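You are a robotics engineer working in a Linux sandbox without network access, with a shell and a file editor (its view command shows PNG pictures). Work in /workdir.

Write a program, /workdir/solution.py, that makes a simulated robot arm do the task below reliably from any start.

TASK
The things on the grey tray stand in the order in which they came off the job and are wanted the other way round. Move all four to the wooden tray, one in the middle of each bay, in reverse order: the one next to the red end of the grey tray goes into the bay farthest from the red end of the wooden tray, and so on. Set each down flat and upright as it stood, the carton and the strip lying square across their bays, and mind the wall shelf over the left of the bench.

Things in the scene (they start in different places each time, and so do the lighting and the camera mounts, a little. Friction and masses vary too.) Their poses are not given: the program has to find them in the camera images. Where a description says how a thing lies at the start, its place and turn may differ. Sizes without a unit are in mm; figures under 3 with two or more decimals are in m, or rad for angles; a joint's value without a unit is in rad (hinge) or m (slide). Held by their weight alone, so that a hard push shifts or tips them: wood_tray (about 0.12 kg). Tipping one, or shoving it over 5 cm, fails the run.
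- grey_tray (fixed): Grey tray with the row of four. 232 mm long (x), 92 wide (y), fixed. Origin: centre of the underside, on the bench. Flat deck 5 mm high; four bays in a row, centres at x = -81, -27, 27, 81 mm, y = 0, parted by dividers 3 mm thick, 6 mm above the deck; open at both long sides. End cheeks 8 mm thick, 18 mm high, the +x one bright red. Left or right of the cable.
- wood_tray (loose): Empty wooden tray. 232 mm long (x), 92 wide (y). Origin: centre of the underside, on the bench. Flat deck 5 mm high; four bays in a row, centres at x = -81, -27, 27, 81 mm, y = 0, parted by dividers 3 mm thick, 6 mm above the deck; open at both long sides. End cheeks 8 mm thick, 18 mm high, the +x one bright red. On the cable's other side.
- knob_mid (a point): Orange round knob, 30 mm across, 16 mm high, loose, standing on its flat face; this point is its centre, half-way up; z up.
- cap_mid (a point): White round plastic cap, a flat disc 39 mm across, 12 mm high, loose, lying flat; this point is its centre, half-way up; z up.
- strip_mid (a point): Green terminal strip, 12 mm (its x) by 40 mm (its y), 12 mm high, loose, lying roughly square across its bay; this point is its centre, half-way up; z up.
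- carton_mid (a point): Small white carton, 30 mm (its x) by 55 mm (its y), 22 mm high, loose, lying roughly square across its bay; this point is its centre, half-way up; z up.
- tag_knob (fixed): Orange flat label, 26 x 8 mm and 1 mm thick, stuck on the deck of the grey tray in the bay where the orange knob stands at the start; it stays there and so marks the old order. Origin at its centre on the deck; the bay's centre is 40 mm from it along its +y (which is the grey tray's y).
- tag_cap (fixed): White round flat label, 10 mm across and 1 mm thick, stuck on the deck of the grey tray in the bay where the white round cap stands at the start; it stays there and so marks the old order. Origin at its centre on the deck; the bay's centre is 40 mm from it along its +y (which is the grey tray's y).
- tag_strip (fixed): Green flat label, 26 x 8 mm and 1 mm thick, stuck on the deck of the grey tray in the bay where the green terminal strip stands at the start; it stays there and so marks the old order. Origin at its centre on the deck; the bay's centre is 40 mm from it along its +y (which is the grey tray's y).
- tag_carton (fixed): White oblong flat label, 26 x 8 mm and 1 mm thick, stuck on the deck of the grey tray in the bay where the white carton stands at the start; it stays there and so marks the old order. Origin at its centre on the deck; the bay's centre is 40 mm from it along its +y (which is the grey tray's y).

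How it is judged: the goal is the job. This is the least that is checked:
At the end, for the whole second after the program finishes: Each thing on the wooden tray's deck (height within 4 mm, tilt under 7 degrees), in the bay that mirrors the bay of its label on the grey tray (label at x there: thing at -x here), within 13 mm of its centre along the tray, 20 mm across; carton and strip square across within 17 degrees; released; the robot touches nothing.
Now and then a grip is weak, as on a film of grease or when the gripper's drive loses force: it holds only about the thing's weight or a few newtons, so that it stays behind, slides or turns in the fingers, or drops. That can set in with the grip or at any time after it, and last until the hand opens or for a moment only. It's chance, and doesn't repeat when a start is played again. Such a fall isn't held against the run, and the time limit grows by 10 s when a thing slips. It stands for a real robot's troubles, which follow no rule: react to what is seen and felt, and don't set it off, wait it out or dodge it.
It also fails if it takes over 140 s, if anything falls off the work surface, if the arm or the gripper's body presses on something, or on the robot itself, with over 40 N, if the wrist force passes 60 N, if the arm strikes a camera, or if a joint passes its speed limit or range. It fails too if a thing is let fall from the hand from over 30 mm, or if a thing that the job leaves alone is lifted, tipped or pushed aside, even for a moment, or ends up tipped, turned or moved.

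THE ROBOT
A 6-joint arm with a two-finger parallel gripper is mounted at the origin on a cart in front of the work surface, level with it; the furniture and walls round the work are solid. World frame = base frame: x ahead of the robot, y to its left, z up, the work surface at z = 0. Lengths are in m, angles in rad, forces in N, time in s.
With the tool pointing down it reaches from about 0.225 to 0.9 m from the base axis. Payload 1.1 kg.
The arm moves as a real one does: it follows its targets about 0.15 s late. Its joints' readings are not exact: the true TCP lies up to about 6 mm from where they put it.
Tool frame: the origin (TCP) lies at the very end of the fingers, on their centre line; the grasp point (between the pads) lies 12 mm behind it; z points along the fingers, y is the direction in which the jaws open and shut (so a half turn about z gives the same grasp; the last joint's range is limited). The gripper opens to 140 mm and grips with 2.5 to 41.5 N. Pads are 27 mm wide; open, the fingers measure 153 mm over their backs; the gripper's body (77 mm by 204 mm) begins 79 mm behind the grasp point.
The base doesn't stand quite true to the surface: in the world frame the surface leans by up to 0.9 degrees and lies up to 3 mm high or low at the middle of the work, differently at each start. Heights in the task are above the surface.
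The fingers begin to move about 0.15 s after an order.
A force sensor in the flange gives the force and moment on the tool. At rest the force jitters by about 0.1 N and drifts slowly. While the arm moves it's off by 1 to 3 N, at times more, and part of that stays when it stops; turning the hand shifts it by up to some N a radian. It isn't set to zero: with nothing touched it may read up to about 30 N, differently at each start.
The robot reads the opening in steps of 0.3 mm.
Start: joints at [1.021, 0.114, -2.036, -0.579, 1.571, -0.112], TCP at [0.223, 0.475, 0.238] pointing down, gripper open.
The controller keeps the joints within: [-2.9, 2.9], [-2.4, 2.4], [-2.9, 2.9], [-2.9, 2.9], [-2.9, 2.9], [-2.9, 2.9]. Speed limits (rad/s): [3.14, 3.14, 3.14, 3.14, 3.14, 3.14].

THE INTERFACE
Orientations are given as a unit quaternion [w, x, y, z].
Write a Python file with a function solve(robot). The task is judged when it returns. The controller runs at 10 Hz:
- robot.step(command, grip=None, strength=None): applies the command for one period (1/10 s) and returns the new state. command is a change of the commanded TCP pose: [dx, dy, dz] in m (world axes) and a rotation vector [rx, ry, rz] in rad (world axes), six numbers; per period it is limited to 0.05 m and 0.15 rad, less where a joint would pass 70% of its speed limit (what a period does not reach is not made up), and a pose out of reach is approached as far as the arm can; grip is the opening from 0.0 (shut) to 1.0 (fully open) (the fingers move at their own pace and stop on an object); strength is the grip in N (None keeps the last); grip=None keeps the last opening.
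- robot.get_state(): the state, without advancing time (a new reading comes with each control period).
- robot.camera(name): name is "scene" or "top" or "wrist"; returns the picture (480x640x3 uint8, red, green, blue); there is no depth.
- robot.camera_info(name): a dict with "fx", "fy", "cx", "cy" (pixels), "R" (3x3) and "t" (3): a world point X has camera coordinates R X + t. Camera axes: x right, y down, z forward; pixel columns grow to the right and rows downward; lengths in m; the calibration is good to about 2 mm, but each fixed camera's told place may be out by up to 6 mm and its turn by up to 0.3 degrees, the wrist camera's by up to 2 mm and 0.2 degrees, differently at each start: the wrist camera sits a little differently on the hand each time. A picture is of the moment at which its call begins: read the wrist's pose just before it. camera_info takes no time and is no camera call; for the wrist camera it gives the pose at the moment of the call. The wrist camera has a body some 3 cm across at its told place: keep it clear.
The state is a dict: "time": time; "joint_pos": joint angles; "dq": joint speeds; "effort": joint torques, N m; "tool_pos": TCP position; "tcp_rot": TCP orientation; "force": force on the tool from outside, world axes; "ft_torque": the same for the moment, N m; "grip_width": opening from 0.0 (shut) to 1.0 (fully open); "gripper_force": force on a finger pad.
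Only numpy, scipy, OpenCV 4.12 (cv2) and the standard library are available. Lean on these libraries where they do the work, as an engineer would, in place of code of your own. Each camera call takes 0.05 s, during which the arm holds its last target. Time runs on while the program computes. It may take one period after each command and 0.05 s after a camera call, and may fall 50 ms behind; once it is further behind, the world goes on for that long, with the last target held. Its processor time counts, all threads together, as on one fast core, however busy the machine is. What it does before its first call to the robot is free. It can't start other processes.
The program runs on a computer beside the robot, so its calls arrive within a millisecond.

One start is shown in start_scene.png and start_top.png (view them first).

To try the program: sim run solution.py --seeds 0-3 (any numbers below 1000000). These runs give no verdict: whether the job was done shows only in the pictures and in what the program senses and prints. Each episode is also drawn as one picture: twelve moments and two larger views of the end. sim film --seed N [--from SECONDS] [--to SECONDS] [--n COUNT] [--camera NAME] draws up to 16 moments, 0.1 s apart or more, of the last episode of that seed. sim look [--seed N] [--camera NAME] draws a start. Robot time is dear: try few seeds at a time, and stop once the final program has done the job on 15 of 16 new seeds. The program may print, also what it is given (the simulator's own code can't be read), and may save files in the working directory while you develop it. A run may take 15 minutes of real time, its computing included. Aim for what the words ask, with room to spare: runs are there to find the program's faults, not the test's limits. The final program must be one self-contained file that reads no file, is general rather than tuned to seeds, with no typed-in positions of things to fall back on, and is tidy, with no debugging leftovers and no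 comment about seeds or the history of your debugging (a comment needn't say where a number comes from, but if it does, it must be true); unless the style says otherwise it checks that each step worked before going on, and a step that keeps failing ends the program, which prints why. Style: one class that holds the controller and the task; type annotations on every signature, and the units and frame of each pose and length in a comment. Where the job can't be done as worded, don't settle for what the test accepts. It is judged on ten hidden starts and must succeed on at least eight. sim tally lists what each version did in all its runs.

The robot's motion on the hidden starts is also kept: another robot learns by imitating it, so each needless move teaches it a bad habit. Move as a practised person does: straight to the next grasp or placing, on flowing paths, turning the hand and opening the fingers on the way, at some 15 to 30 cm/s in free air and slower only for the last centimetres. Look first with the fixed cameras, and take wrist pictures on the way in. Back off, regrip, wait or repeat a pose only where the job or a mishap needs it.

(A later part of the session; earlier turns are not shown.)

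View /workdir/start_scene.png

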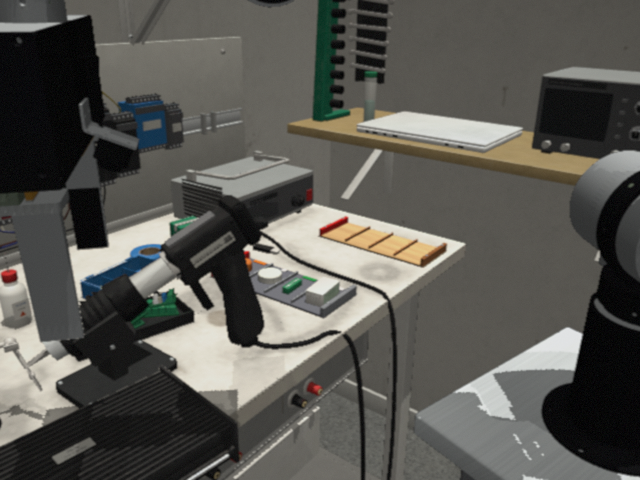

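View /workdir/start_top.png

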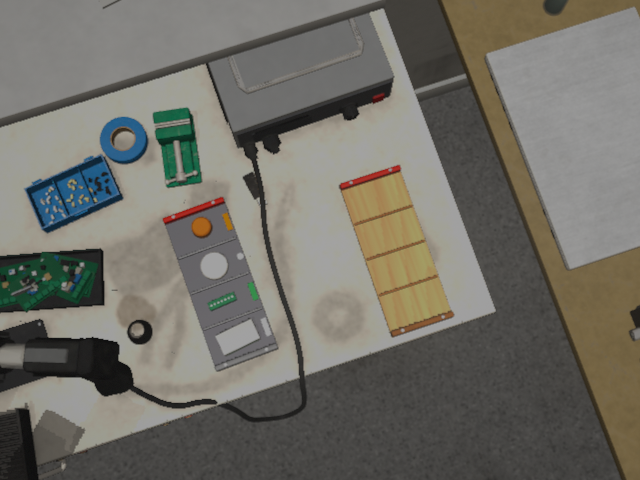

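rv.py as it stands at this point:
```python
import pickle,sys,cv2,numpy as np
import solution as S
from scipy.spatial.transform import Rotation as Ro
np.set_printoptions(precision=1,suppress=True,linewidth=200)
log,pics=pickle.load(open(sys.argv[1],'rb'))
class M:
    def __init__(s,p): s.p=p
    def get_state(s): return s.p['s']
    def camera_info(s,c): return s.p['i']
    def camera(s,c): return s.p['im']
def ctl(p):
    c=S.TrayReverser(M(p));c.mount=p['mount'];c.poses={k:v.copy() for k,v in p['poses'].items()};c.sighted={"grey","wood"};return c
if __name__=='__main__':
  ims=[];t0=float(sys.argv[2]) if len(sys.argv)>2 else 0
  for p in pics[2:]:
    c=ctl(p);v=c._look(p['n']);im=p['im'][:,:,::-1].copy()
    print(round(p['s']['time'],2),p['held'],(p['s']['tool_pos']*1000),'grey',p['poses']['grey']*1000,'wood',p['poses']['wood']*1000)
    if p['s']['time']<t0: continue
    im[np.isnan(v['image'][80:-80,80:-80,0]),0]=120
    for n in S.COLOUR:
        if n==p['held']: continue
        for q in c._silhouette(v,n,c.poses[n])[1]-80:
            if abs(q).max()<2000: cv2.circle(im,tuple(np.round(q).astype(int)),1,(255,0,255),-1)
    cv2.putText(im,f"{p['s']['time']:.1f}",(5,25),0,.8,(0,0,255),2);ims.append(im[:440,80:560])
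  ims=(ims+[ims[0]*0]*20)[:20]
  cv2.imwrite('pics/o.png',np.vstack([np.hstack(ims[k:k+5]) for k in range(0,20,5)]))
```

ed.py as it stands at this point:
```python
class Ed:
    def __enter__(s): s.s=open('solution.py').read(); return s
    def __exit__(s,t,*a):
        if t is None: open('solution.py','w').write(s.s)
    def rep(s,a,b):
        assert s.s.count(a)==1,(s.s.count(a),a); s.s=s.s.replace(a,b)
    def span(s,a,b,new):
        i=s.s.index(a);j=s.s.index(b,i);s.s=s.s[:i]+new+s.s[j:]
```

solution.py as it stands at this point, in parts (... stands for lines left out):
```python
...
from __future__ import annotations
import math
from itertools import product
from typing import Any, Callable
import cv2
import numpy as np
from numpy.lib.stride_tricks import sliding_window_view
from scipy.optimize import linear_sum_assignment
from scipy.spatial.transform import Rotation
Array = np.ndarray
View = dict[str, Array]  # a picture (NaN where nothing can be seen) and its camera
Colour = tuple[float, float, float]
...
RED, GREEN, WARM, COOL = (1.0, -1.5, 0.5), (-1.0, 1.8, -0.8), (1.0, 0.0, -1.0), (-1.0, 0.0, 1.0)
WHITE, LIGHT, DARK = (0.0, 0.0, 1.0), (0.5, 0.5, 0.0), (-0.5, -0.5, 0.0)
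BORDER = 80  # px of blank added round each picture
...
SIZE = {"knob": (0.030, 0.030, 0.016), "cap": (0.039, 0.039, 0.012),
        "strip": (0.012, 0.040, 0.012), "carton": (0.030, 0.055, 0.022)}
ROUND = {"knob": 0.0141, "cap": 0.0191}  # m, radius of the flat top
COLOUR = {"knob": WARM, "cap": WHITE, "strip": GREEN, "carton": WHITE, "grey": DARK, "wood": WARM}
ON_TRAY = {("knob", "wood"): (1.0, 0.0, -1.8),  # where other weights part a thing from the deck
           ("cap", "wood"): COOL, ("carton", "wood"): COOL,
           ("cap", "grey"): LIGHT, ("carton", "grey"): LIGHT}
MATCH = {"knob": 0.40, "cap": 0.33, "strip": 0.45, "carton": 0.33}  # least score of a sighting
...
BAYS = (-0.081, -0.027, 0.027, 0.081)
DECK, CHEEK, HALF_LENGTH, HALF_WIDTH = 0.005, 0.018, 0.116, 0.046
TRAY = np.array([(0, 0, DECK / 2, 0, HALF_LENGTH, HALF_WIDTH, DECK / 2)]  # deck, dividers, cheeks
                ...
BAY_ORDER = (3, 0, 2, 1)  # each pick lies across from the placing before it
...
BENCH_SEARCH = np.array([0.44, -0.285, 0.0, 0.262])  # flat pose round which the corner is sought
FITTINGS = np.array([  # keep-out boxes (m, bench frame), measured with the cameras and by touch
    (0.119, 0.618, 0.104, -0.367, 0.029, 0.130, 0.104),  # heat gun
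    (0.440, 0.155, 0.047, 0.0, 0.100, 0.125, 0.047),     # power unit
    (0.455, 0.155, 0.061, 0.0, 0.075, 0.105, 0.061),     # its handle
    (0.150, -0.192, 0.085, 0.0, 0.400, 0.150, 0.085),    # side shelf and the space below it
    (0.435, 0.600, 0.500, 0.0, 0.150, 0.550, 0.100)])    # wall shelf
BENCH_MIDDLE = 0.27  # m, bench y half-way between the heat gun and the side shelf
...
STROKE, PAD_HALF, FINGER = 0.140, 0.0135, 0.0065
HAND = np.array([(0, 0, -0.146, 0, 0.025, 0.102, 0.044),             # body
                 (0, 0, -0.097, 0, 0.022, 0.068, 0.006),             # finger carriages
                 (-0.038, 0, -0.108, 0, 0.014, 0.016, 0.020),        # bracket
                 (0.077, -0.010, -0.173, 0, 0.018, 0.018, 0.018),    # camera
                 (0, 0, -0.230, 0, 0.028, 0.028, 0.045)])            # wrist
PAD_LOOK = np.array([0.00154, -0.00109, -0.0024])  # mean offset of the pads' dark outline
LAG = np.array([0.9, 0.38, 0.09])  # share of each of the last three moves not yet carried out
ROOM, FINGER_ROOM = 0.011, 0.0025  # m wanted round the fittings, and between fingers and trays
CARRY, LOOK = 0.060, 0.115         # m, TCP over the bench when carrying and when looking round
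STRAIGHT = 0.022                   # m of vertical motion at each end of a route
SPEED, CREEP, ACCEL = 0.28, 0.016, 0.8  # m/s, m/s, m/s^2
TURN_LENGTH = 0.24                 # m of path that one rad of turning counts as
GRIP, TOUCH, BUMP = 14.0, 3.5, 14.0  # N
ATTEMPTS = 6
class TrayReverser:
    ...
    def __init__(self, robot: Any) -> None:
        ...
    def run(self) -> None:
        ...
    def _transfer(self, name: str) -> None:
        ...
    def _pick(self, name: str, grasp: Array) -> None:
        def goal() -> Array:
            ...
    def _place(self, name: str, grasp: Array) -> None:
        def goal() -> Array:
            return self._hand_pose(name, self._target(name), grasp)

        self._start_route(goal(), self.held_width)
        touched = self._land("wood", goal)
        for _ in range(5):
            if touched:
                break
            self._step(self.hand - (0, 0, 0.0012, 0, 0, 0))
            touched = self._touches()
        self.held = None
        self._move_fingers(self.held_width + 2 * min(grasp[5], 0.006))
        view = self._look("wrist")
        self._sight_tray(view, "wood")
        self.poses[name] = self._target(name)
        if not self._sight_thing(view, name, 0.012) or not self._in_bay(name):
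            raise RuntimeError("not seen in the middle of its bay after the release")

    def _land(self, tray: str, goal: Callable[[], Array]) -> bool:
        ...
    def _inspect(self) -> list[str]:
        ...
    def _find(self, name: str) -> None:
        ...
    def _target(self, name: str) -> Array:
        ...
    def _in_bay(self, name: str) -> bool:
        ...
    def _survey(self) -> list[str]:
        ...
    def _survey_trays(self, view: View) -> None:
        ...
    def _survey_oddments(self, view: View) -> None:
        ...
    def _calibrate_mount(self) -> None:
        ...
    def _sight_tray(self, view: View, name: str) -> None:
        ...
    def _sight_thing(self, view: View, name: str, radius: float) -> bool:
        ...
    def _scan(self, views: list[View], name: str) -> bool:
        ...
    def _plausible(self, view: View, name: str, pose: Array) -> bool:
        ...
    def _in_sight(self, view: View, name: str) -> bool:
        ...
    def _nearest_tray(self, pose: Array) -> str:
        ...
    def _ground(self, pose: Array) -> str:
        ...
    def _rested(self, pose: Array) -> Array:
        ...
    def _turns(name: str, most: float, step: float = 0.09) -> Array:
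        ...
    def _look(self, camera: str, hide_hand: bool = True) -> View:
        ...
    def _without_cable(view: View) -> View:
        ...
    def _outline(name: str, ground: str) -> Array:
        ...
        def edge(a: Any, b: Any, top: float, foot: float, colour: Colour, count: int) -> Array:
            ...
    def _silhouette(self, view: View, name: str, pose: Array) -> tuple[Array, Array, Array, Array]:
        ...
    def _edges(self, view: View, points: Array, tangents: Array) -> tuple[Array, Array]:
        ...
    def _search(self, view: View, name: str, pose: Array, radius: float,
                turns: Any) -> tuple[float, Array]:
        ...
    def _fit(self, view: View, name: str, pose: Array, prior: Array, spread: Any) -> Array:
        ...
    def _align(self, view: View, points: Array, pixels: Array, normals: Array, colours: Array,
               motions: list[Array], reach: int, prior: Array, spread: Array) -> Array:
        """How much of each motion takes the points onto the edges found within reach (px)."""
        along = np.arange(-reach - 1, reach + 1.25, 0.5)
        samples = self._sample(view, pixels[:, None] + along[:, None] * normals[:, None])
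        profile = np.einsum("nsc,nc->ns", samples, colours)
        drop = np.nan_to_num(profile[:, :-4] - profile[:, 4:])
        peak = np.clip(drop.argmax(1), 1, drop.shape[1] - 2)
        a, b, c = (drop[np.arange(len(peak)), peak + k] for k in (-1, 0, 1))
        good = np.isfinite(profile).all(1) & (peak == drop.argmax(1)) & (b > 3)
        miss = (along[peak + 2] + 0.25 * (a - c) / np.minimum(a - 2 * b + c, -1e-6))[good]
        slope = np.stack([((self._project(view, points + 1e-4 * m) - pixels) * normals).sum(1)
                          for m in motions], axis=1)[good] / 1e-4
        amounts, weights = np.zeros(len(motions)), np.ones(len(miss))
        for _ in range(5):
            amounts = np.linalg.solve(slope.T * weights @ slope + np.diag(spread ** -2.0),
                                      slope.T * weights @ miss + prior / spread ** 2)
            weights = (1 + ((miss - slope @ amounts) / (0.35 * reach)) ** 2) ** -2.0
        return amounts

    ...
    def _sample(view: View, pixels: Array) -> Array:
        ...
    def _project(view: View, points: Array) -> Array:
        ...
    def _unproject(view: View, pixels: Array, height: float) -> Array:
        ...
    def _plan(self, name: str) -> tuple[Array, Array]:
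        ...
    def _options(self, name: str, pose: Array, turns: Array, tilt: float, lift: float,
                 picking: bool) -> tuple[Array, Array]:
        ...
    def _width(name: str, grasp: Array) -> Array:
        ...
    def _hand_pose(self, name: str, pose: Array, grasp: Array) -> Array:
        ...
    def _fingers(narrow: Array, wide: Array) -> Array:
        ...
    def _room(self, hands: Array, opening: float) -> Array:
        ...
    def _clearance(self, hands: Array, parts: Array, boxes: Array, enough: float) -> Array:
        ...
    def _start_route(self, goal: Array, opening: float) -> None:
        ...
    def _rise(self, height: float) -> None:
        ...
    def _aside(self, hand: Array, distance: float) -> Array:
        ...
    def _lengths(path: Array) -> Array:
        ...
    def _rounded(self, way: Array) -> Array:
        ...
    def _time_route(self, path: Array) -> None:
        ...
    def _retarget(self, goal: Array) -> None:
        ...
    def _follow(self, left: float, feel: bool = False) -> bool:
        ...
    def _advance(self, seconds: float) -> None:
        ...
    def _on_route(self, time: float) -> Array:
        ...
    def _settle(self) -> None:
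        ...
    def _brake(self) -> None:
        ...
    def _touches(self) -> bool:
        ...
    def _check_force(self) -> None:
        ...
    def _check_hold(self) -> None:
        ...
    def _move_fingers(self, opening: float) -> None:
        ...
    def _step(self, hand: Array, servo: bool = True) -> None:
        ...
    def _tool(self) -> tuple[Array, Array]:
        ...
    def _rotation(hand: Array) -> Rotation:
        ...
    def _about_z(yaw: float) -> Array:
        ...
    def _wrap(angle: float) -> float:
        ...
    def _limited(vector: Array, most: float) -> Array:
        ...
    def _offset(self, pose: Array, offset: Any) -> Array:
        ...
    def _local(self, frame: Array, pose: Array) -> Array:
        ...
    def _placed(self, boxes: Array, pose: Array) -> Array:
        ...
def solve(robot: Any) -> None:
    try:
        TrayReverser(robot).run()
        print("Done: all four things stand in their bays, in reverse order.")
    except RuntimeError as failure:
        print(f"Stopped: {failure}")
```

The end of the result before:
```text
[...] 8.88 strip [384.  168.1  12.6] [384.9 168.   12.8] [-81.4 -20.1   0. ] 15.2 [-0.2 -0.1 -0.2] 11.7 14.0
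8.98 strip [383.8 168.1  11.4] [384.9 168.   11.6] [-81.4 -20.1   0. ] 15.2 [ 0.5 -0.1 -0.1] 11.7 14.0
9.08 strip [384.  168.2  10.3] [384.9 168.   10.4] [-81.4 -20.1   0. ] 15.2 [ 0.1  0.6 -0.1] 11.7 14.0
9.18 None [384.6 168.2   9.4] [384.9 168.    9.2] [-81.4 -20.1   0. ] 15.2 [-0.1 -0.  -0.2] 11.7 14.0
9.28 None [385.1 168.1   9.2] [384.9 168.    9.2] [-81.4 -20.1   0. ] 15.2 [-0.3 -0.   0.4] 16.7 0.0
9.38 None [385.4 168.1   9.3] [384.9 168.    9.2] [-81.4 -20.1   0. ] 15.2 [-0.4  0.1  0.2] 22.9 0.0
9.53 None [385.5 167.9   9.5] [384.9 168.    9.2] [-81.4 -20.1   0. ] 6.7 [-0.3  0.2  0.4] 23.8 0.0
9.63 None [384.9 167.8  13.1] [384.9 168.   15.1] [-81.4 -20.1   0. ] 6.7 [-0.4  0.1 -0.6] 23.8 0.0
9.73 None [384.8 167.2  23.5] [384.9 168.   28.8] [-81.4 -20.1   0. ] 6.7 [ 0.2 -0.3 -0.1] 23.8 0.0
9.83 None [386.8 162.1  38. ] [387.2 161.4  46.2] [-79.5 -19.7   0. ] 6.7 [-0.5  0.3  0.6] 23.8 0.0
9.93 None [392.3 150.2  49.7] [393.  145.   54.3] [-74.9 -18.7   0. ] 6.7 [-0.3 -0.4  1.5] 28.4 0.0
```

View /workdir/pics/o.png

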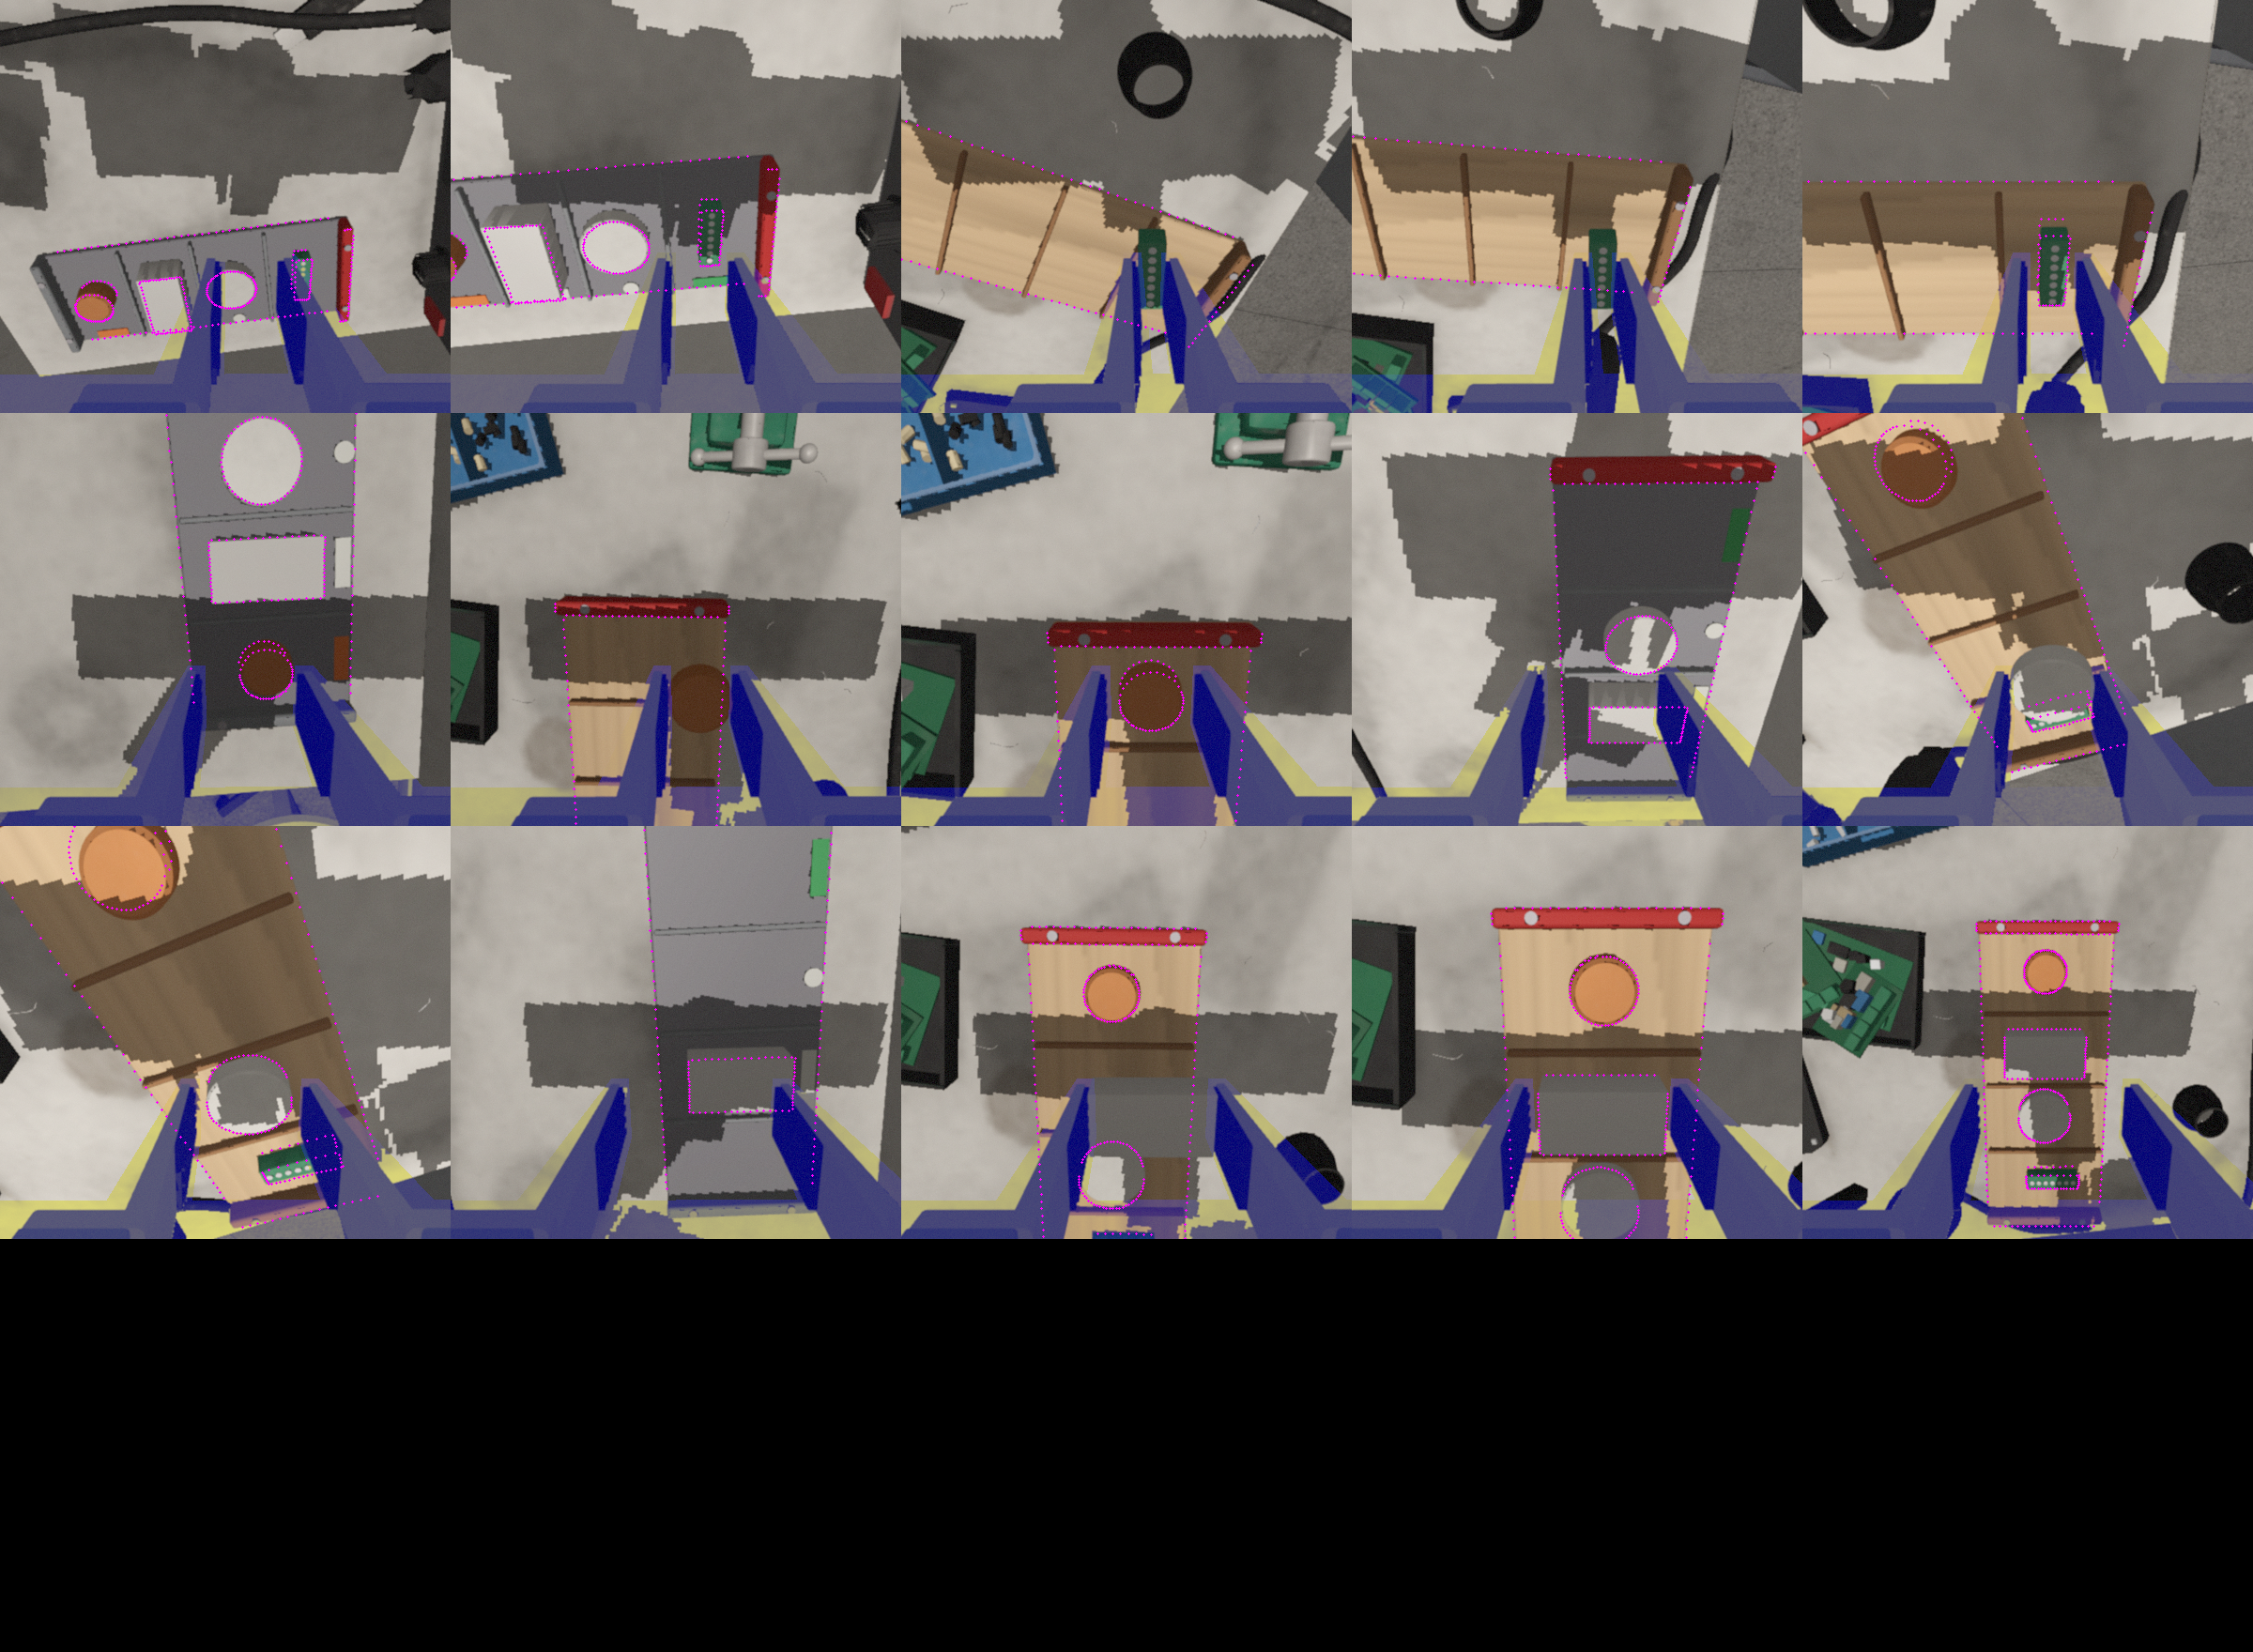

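```bash
cd /workdir && cat > t10.py <<'E'
import os;os.environ['OMP_NUM_THREADS']='1'
import sys,glob,pickle
files=sorted(glob.glob('r/*.pkl')+glob.glob('old2/*.pkl'));sys.argv=['',files[0]]
from rv import *
from multiprocessing import Pool
np.set_printoptions(precision=2)
V=[((1,0,-1),.005),((1,0,-1),0),((.8,0,-1),0),((.8,0,-1.2),0),((.7,0,-1.3),0),((1,0,-1.8),0),((1,0,-1.4),0)]
def work(f):
    cv2.setNumThreads(1)
    log,pics=pickle.load(open(f,'rb'));out=[]
    for col,foot in V:
        c=S.TrayReverser(M(pics[0]));o=c.outlines['wood','bench'];o[:80,6]=foot;o[:80,7:]=col;o[-18:,7:]=col
        c._survey();c.mount=pics[3]['mount'];X=[];sc=[]
        for p in pics[2:]:
            tray=c._nearest_tray(np.r_[p['s']['tool_pos'],0]) if c.sighted else 'grey'
            c.robot=M(p);c.state=p['s'];v=c._look('wrist');c._sight_tray(v,tray)
            if tray=='wood': X.append(c.poses['wood']*1000);sc.append(c._search(c._without_cable(v),'wood',c.poses['wood'],.003,[0])[0])
        X=np.array(X);e=X[1:]-X[-1];out.append(np.r_[np.sqrt((e**2).mean(0)),np.abs(e).max(0),min(sc),np.mean(sc)])
    return out
R=np.array(Pool(4).map(work,files))
for k,v in enumerate(V): print(v,R[:,k].mean(0),R[:,k,4:8].max(0),R[:,k,8].min())
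print(np.c_[R[:,:,6]]);print(files)
E
python3 t10.py
```

```text
((1, 0, -1), 0.005) [ 0.87  1.23  1.06  6.54  1.66  2.35  2.16 11.79  0.33  0.53] [ 3.6   6.45  3.99 44.5 ] 0.10833029236112322
((1, 0, -1), 0) [ 0.92  1.2   0.95  6.52  1.75  2.39  1.96 11.43  0.3   0.51] [ 3.1   6.38  3.92 44.51] 0.07950593850442342
((0.8, 0, -1), 0) [ 0.9   1.14  1.05  6.49  1.74  2.2   2.   11.45  0.3   0.51] [ 3.2   6.08  5.91 44.72] 0.07790405835424151
((0.8, 0, -1.2), 0) [ 1.03  1.18  1.1   6.41  1.9   2.19  2.08 11.29  0.31  0.53] [ 4.01  6.01  6.33 44.83] 0.08449960500001907
((0.7, 0, -1.3), 0) [ 0.92  1.13  1.12  6.37  1.84  2.1   2.1  11.3   0.32  0.54] [ 4.31  5.98  6.58 44.75] 0.07420931543622698
((1, 0, -1.8), 0) [ 0.93  1.15  1.08  6.38  1.8   2.15  2.09 11.37  0.33  0.58] [ 2.93  5.99  6.29 44.7 ] 0.09088524750300817
((1, 0, -1.4), 0) [ 1.03  1.21  1.04  6.49  1.92  2.2   1.96 11.32  0.31  0.55] [ 4.38  6.03  4.74 44.83] 0.0925703240292413
[[3.3  1.91 1.66 1.66 1.75 1.73 1.66]
 [1.94 1.05 1.1  1.18 1.24 1.23 1.17]
 [1.95 0.76 0.66 0.65 0.58 0.58 0.65]
 [1.21 2.8  2.21 2.02 1.68 1.7  2.1 ]
 [1.   1.   0.79 0.7  0.64 0.67 0.72]
 [0.77 3.92 3.97 4.17 4.24 4.2  4.08]
 [1.31 1.47 1.06 0.9  0.8  0.79 0.95]
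 [0.85 0.83 0.56 0.62 0.64 0.66 0.62]
 [2.38 1.21 0.92 0.82 1.07 1.03 0.81]
 [2.75 1.83 1.81 2.44 2.48 2.59 2.43]
 [3.49 3.54 3.75 4.   4.13 4.16 3.92]
 [1.77 2.31 2.31 2.27 2.33 2.32 2.29]
 [3.99 3.36 5.91 6.33 6.58 6.29 4.74]
 [3.46 1.45 1.31 1.32 1.26 1.26 1.34]]
['old2/2956_13610.pkl', 'old2/2963_13581.pkl', 'old2/3018_13518.pkl', 'old2/3072_13579.pkl', 'old2/3113_13289.pkl', 'old2/3138_13551.pkl', 'old2/3182_13648.pkl', 'old2/3199_13396.pkl', 'old2/3332_13338.pkl', 'old2/3359_13349.pkl', 'old2/3359_13565.pkl', 'r/2956_13610.pkl', 'r/2958_13262.pkl', 'r/3007_13502.pkl']
```

```bash
cd /workdir && python3 - <<'E'
from ed import Ed
with Ed() as e:
    e.rep('''        for _ in range(5):
            if touched:
                break
            self._step(self.hand - (0, 0, 0.0012, 0, 0, 0))
            touched = self._touches()
''','''        while not touched:
            if self.hand[2] < self.route[-1, 2] - 0.015:
                raise RuntimeError("the deck is not felt under it")
            self._step(self.hand - (0, 0, 0.1 * CREEP, 0, 0, 0))
            touched = self._touches()
''')
E
sed -n 100,215p solution.py
```

```text
        self.route = self.hand[None]  # hand poses
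        self.times = self.left = np.zeros(1)  # s from the route's start; m still to go
        self.clock = self.stamp = 0.0  # s along the route; robot time of the last step on it
        self.mount = np.zeros(3)  # m, tool frame: correction of the wrist camera's place
        self.poses: dict[str, Array] = {}  # flat poses of the bench, the trays and the things
        self.bay: dict[str, float] = {}  # m, wooden tray's x at which each thing belongs
        self.outlines = {(name, ground): self._outline(name, ground) for name in [*COLOUR, "bench"]
                         for ground in ("grey", "wood", "bench")}
        self.sighted: set[str] = set()  # trays that the wrist camera has seen
        self.oddments = np.zeros((0, 7))  # boxes, bench frame: small loose items to leave alone
        self.wary = False  # after a mishap the hand lands more slowly
        self.astray = False  # whether the thing in work may be far from its last known pose
        self.held: str | None = None
        self.held_width = 0.0  # m
        self.room = ROOM  # m, grows after a bump

    # ---------------------------------------------------------------- the task

    def run(self) -> None:
        """Do the job. Raises RuntimeError, with the reason, if it has to give up."""
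        todo = self._survey()
        self._calibrate_mount()
        for _ in range(ATTEMPTS):
            for name in todo:
                self._transfer(name)
            todo = self._inspect()
            if not todo:
                return
        raise RuntimeError(f"still out of place: {', '.join(todo)}")

    def _transfer(self, name: str) -> None:
        """Bring one thing to its bay, starting again from wherever a mishap leaves it."""
        for attempt in range(ATTEMPTS):
            self.wary = attempt > 0
            try:
                if not self.held:
                    pick, place = self._plan(name)
                    self._pick(name, pick)
                self._place(name, place)
                return
            except RuntimeError as mishap:
                print(f"{name}: {mishap}")
            if not self.held:
                self._find(name)
                if self._in_bay(name):
                    return
        raise RuntimeError(f"the {name} is not in its bay after {ATTEMPTS} attempts")

    def _pick(self, name: str, grasp: Array) -> None:
        def goal() -> Array:
            return self._hand_pose(name, self.poses[name], grasp)

        width = float(self._width(name, grasp))
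        opening = width + 2 * grasp[5]
        self.astray = True
        self._start_route(goal(), opening)
        if self.hand[2] < CARRY / 2:
            self._follow(self.left[0] - STRAIGHT)
        self.opening = opening
        touched = self._land(self._nearest_tray(self.poses[name]), goal)
        if touched and self.hand[2] - self.route[-1, 2] > SIZE[name][2] - grasp[3] - 0.003:
            raise RuntimeError("a finger came down on something")
        self._move_fingers(0.0)
        self.held_width = self.state["grip_width"] * STROKE
        if abs(self.held_width - width) > 0.004:
            self._move_fingers(opening)
            raise RuntimeError(f"the fingers closed to {self.held_width * 1000:.0f} mm")
        self.poses[name][:2] += grasp[4] * self._about_z(self.hand[3])[:2, 1]
        self.held, self.astray = name, False

    def _place(self, name: str, grasp: Array) -> None:
        def goal() -> Array:
            return self._hand_pose(name, self._target(name), grasp)

        self._start_route(goal(), self.held_width)
        touched = self._land("wood", goal)
        while not touched:
            if self.hand[2] < self.route[-1, 2] - 0.015:
                raise RuntimeError("the deck is not felt under it")
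            self._step(self.hand - (0, 0, 0.1 * CREEP, 0, 0, 0))
            touched = self._touches()
        self.held = None
        self._move_fingers(self.held_width + 2 * min(grasp[5], 0.006))
        view = self._look("wrist")
        self._sight_tray(view, "wood")
        self.poses[name] = self._target(name)
        if not self._sight_thing(view, name, 0.012) or not self._in_bay(name):
            raise RuntimeError("not seen in the middle of its bay after the release")

    def _land(self, tray: str, goal: Callable[[], Array]) -> bool:
        """Finish the route, aiming it by wrist pictures of the tray; True if it ends on a touch."""
        for left in (0.03,) if tray in self.sighted else (0.12, 0.03):  # m still to go
            self._follow(left)
            self._sight_tray(self._look("wrist"), tray)
            self._retarget(goal())
        if tray not in self.sighted:
            self._brake()
            raise RuntimeError(f"the wrist camera does not see the {tray} tray")
        return self._follow(0.0, feel=True)

    def _inspect(self) -> list[str]:
        """Lift the hand clear and return the things that are not in their bays."""
        self._rise(LOOK)
        view = self._look("wrist")
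        self._sight_tray(view, "wood")
        for name in self.bay:
            if self._in_sight(view, name) and not self._sight_thing(view, name, 0.012):
                self._find(name)
        return [name for name in self.bay if not self._in_bay(name)]

    def _find(self, name: str) -> None:
        """Look for a thing where it was left, or else all round from places behind that spot."""
        self._rise(CARRY)
        self._move_fingers(self.opening)
        views = [self._look("wrist")]
        if not self.astray and any(self._sight_thing(views[0], name, r) for r in (0.003, 0.012)):
```

```bash
cd /workdir && python3 - <<'E'
from ed import Ed
with Ed() as e:
    e.rep('''            todo = self._inspect()
            if not todo:
                return
''','''            todo = self._inspect()
            if not todo:
                self._report()
                return
''')
    e.rep('''    def _find(self, name: str) -> None:
''','''    def _report(self) -> None:
        print("Done. From the wooden tray's red end, with the offset from each bay's middle:")
        for name in sorted(self.bay, key=self.bay.get, reverse=True):
            along, across, _ = 1000 * self._local(self._target(name), self.poses[name])
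            print(f"  {name}: {along:.0f} mm along, {across:.0f} mm across")

    def _find(self, name: str) -> None:
''')
    e.rep('''        print("Done: all four things stand in their bays, in reverse order.")
''','')
E
tail -8 solution.py; sim run solution.py --seeds 100-103
```

```text
                     boxes[:, 3] + pose[3], boxes[:, 4:]]


def solve(robot: Any) -> None:
    try:
        TrayReverser(robot).run()
    except RuntimeError as failure:
        print(f"Stopped: {failure}")
seed 100: ran (26.88 s, 1.83 s of it while the program computed)
  peaks (forces smoothed over 0.04 s; joint_speed as a share of its limit): {'wrist_N': 55.44, 'joint_speed': 0.26}
  printed:
    strip: a finger came down on something
    strip: a finger came down on something
    strip: a finger came down on something
    strip: a finger came down on something
    strip: a finger came down on something
    strip: a finger came down on something
    Stopped: the strip is not in its bay after 6 attempts
seed 101: ran (21.4 s, 0.15 s of it while the program computed)
  peaks (forces smoothed over 0.04 s; joint_speed as a share of its limit): {'wrist_N': 19.33, 'joint_speed': 0.21}
  printed:
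    Done. From the wooden tray's red end, with the offset from each bay's middle:
      carton: -2 mm along, 0 mm across
      cap: -0 mm along, 0 mm across
      strip: 1 mm along, 0 mm across
      knob: 2 mm along, 0 mm across
seed 102: ran (24.49 s, 0.14 s of it while the program computed)
  peaks (forces smoothed over 0.04 s; joint_speed as a share of its limit): {'wrist_N': 14.21, 'joint_speed': 0.27}
  printed:
    Done. From the wooden tray's red end, with the offset from each bay's middle:
      knob: 2 mm along, -1 mm across
      cap: 0 mm along, -0 mm across
      carton: -1 mm along, -1 mm across
      strip: 8 mm along, -1 mm across
seed 103: ran (27.41 s, 0.06 s of it while the program computed)
  peaks (forces smoothed over 0.04 s; joint_speed as a share of its limit): {'wrist_N': 18.63, 'joint_speed': 0.49}
  printed:
    knob: slipped out of the fingers
    carton: slipped out of the fingers
    Done. From the wooden tray's red end, with the offset from each bay's middle:
      knob: 1 mm along, 1 mm across
      carton: -0 mm along, 1 mm across
      cap: -1 mm along, 1 mm across
      strip: 2 mm along, -5 mm across
seed 100 drawn, picture: /workdir/pics/film_60_100.png
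seed 101 drawn, picture: /workdir/pics/film_60_101.png
seed 102 drawn, picture: /workdir/pics/film_60_102.png
seed 103 drawn, picture: /workdir/pics/film_60_103.png
4 run
```

View /workdir/pics/film_60_100.png

View /workdir/pics/film_60_102.png

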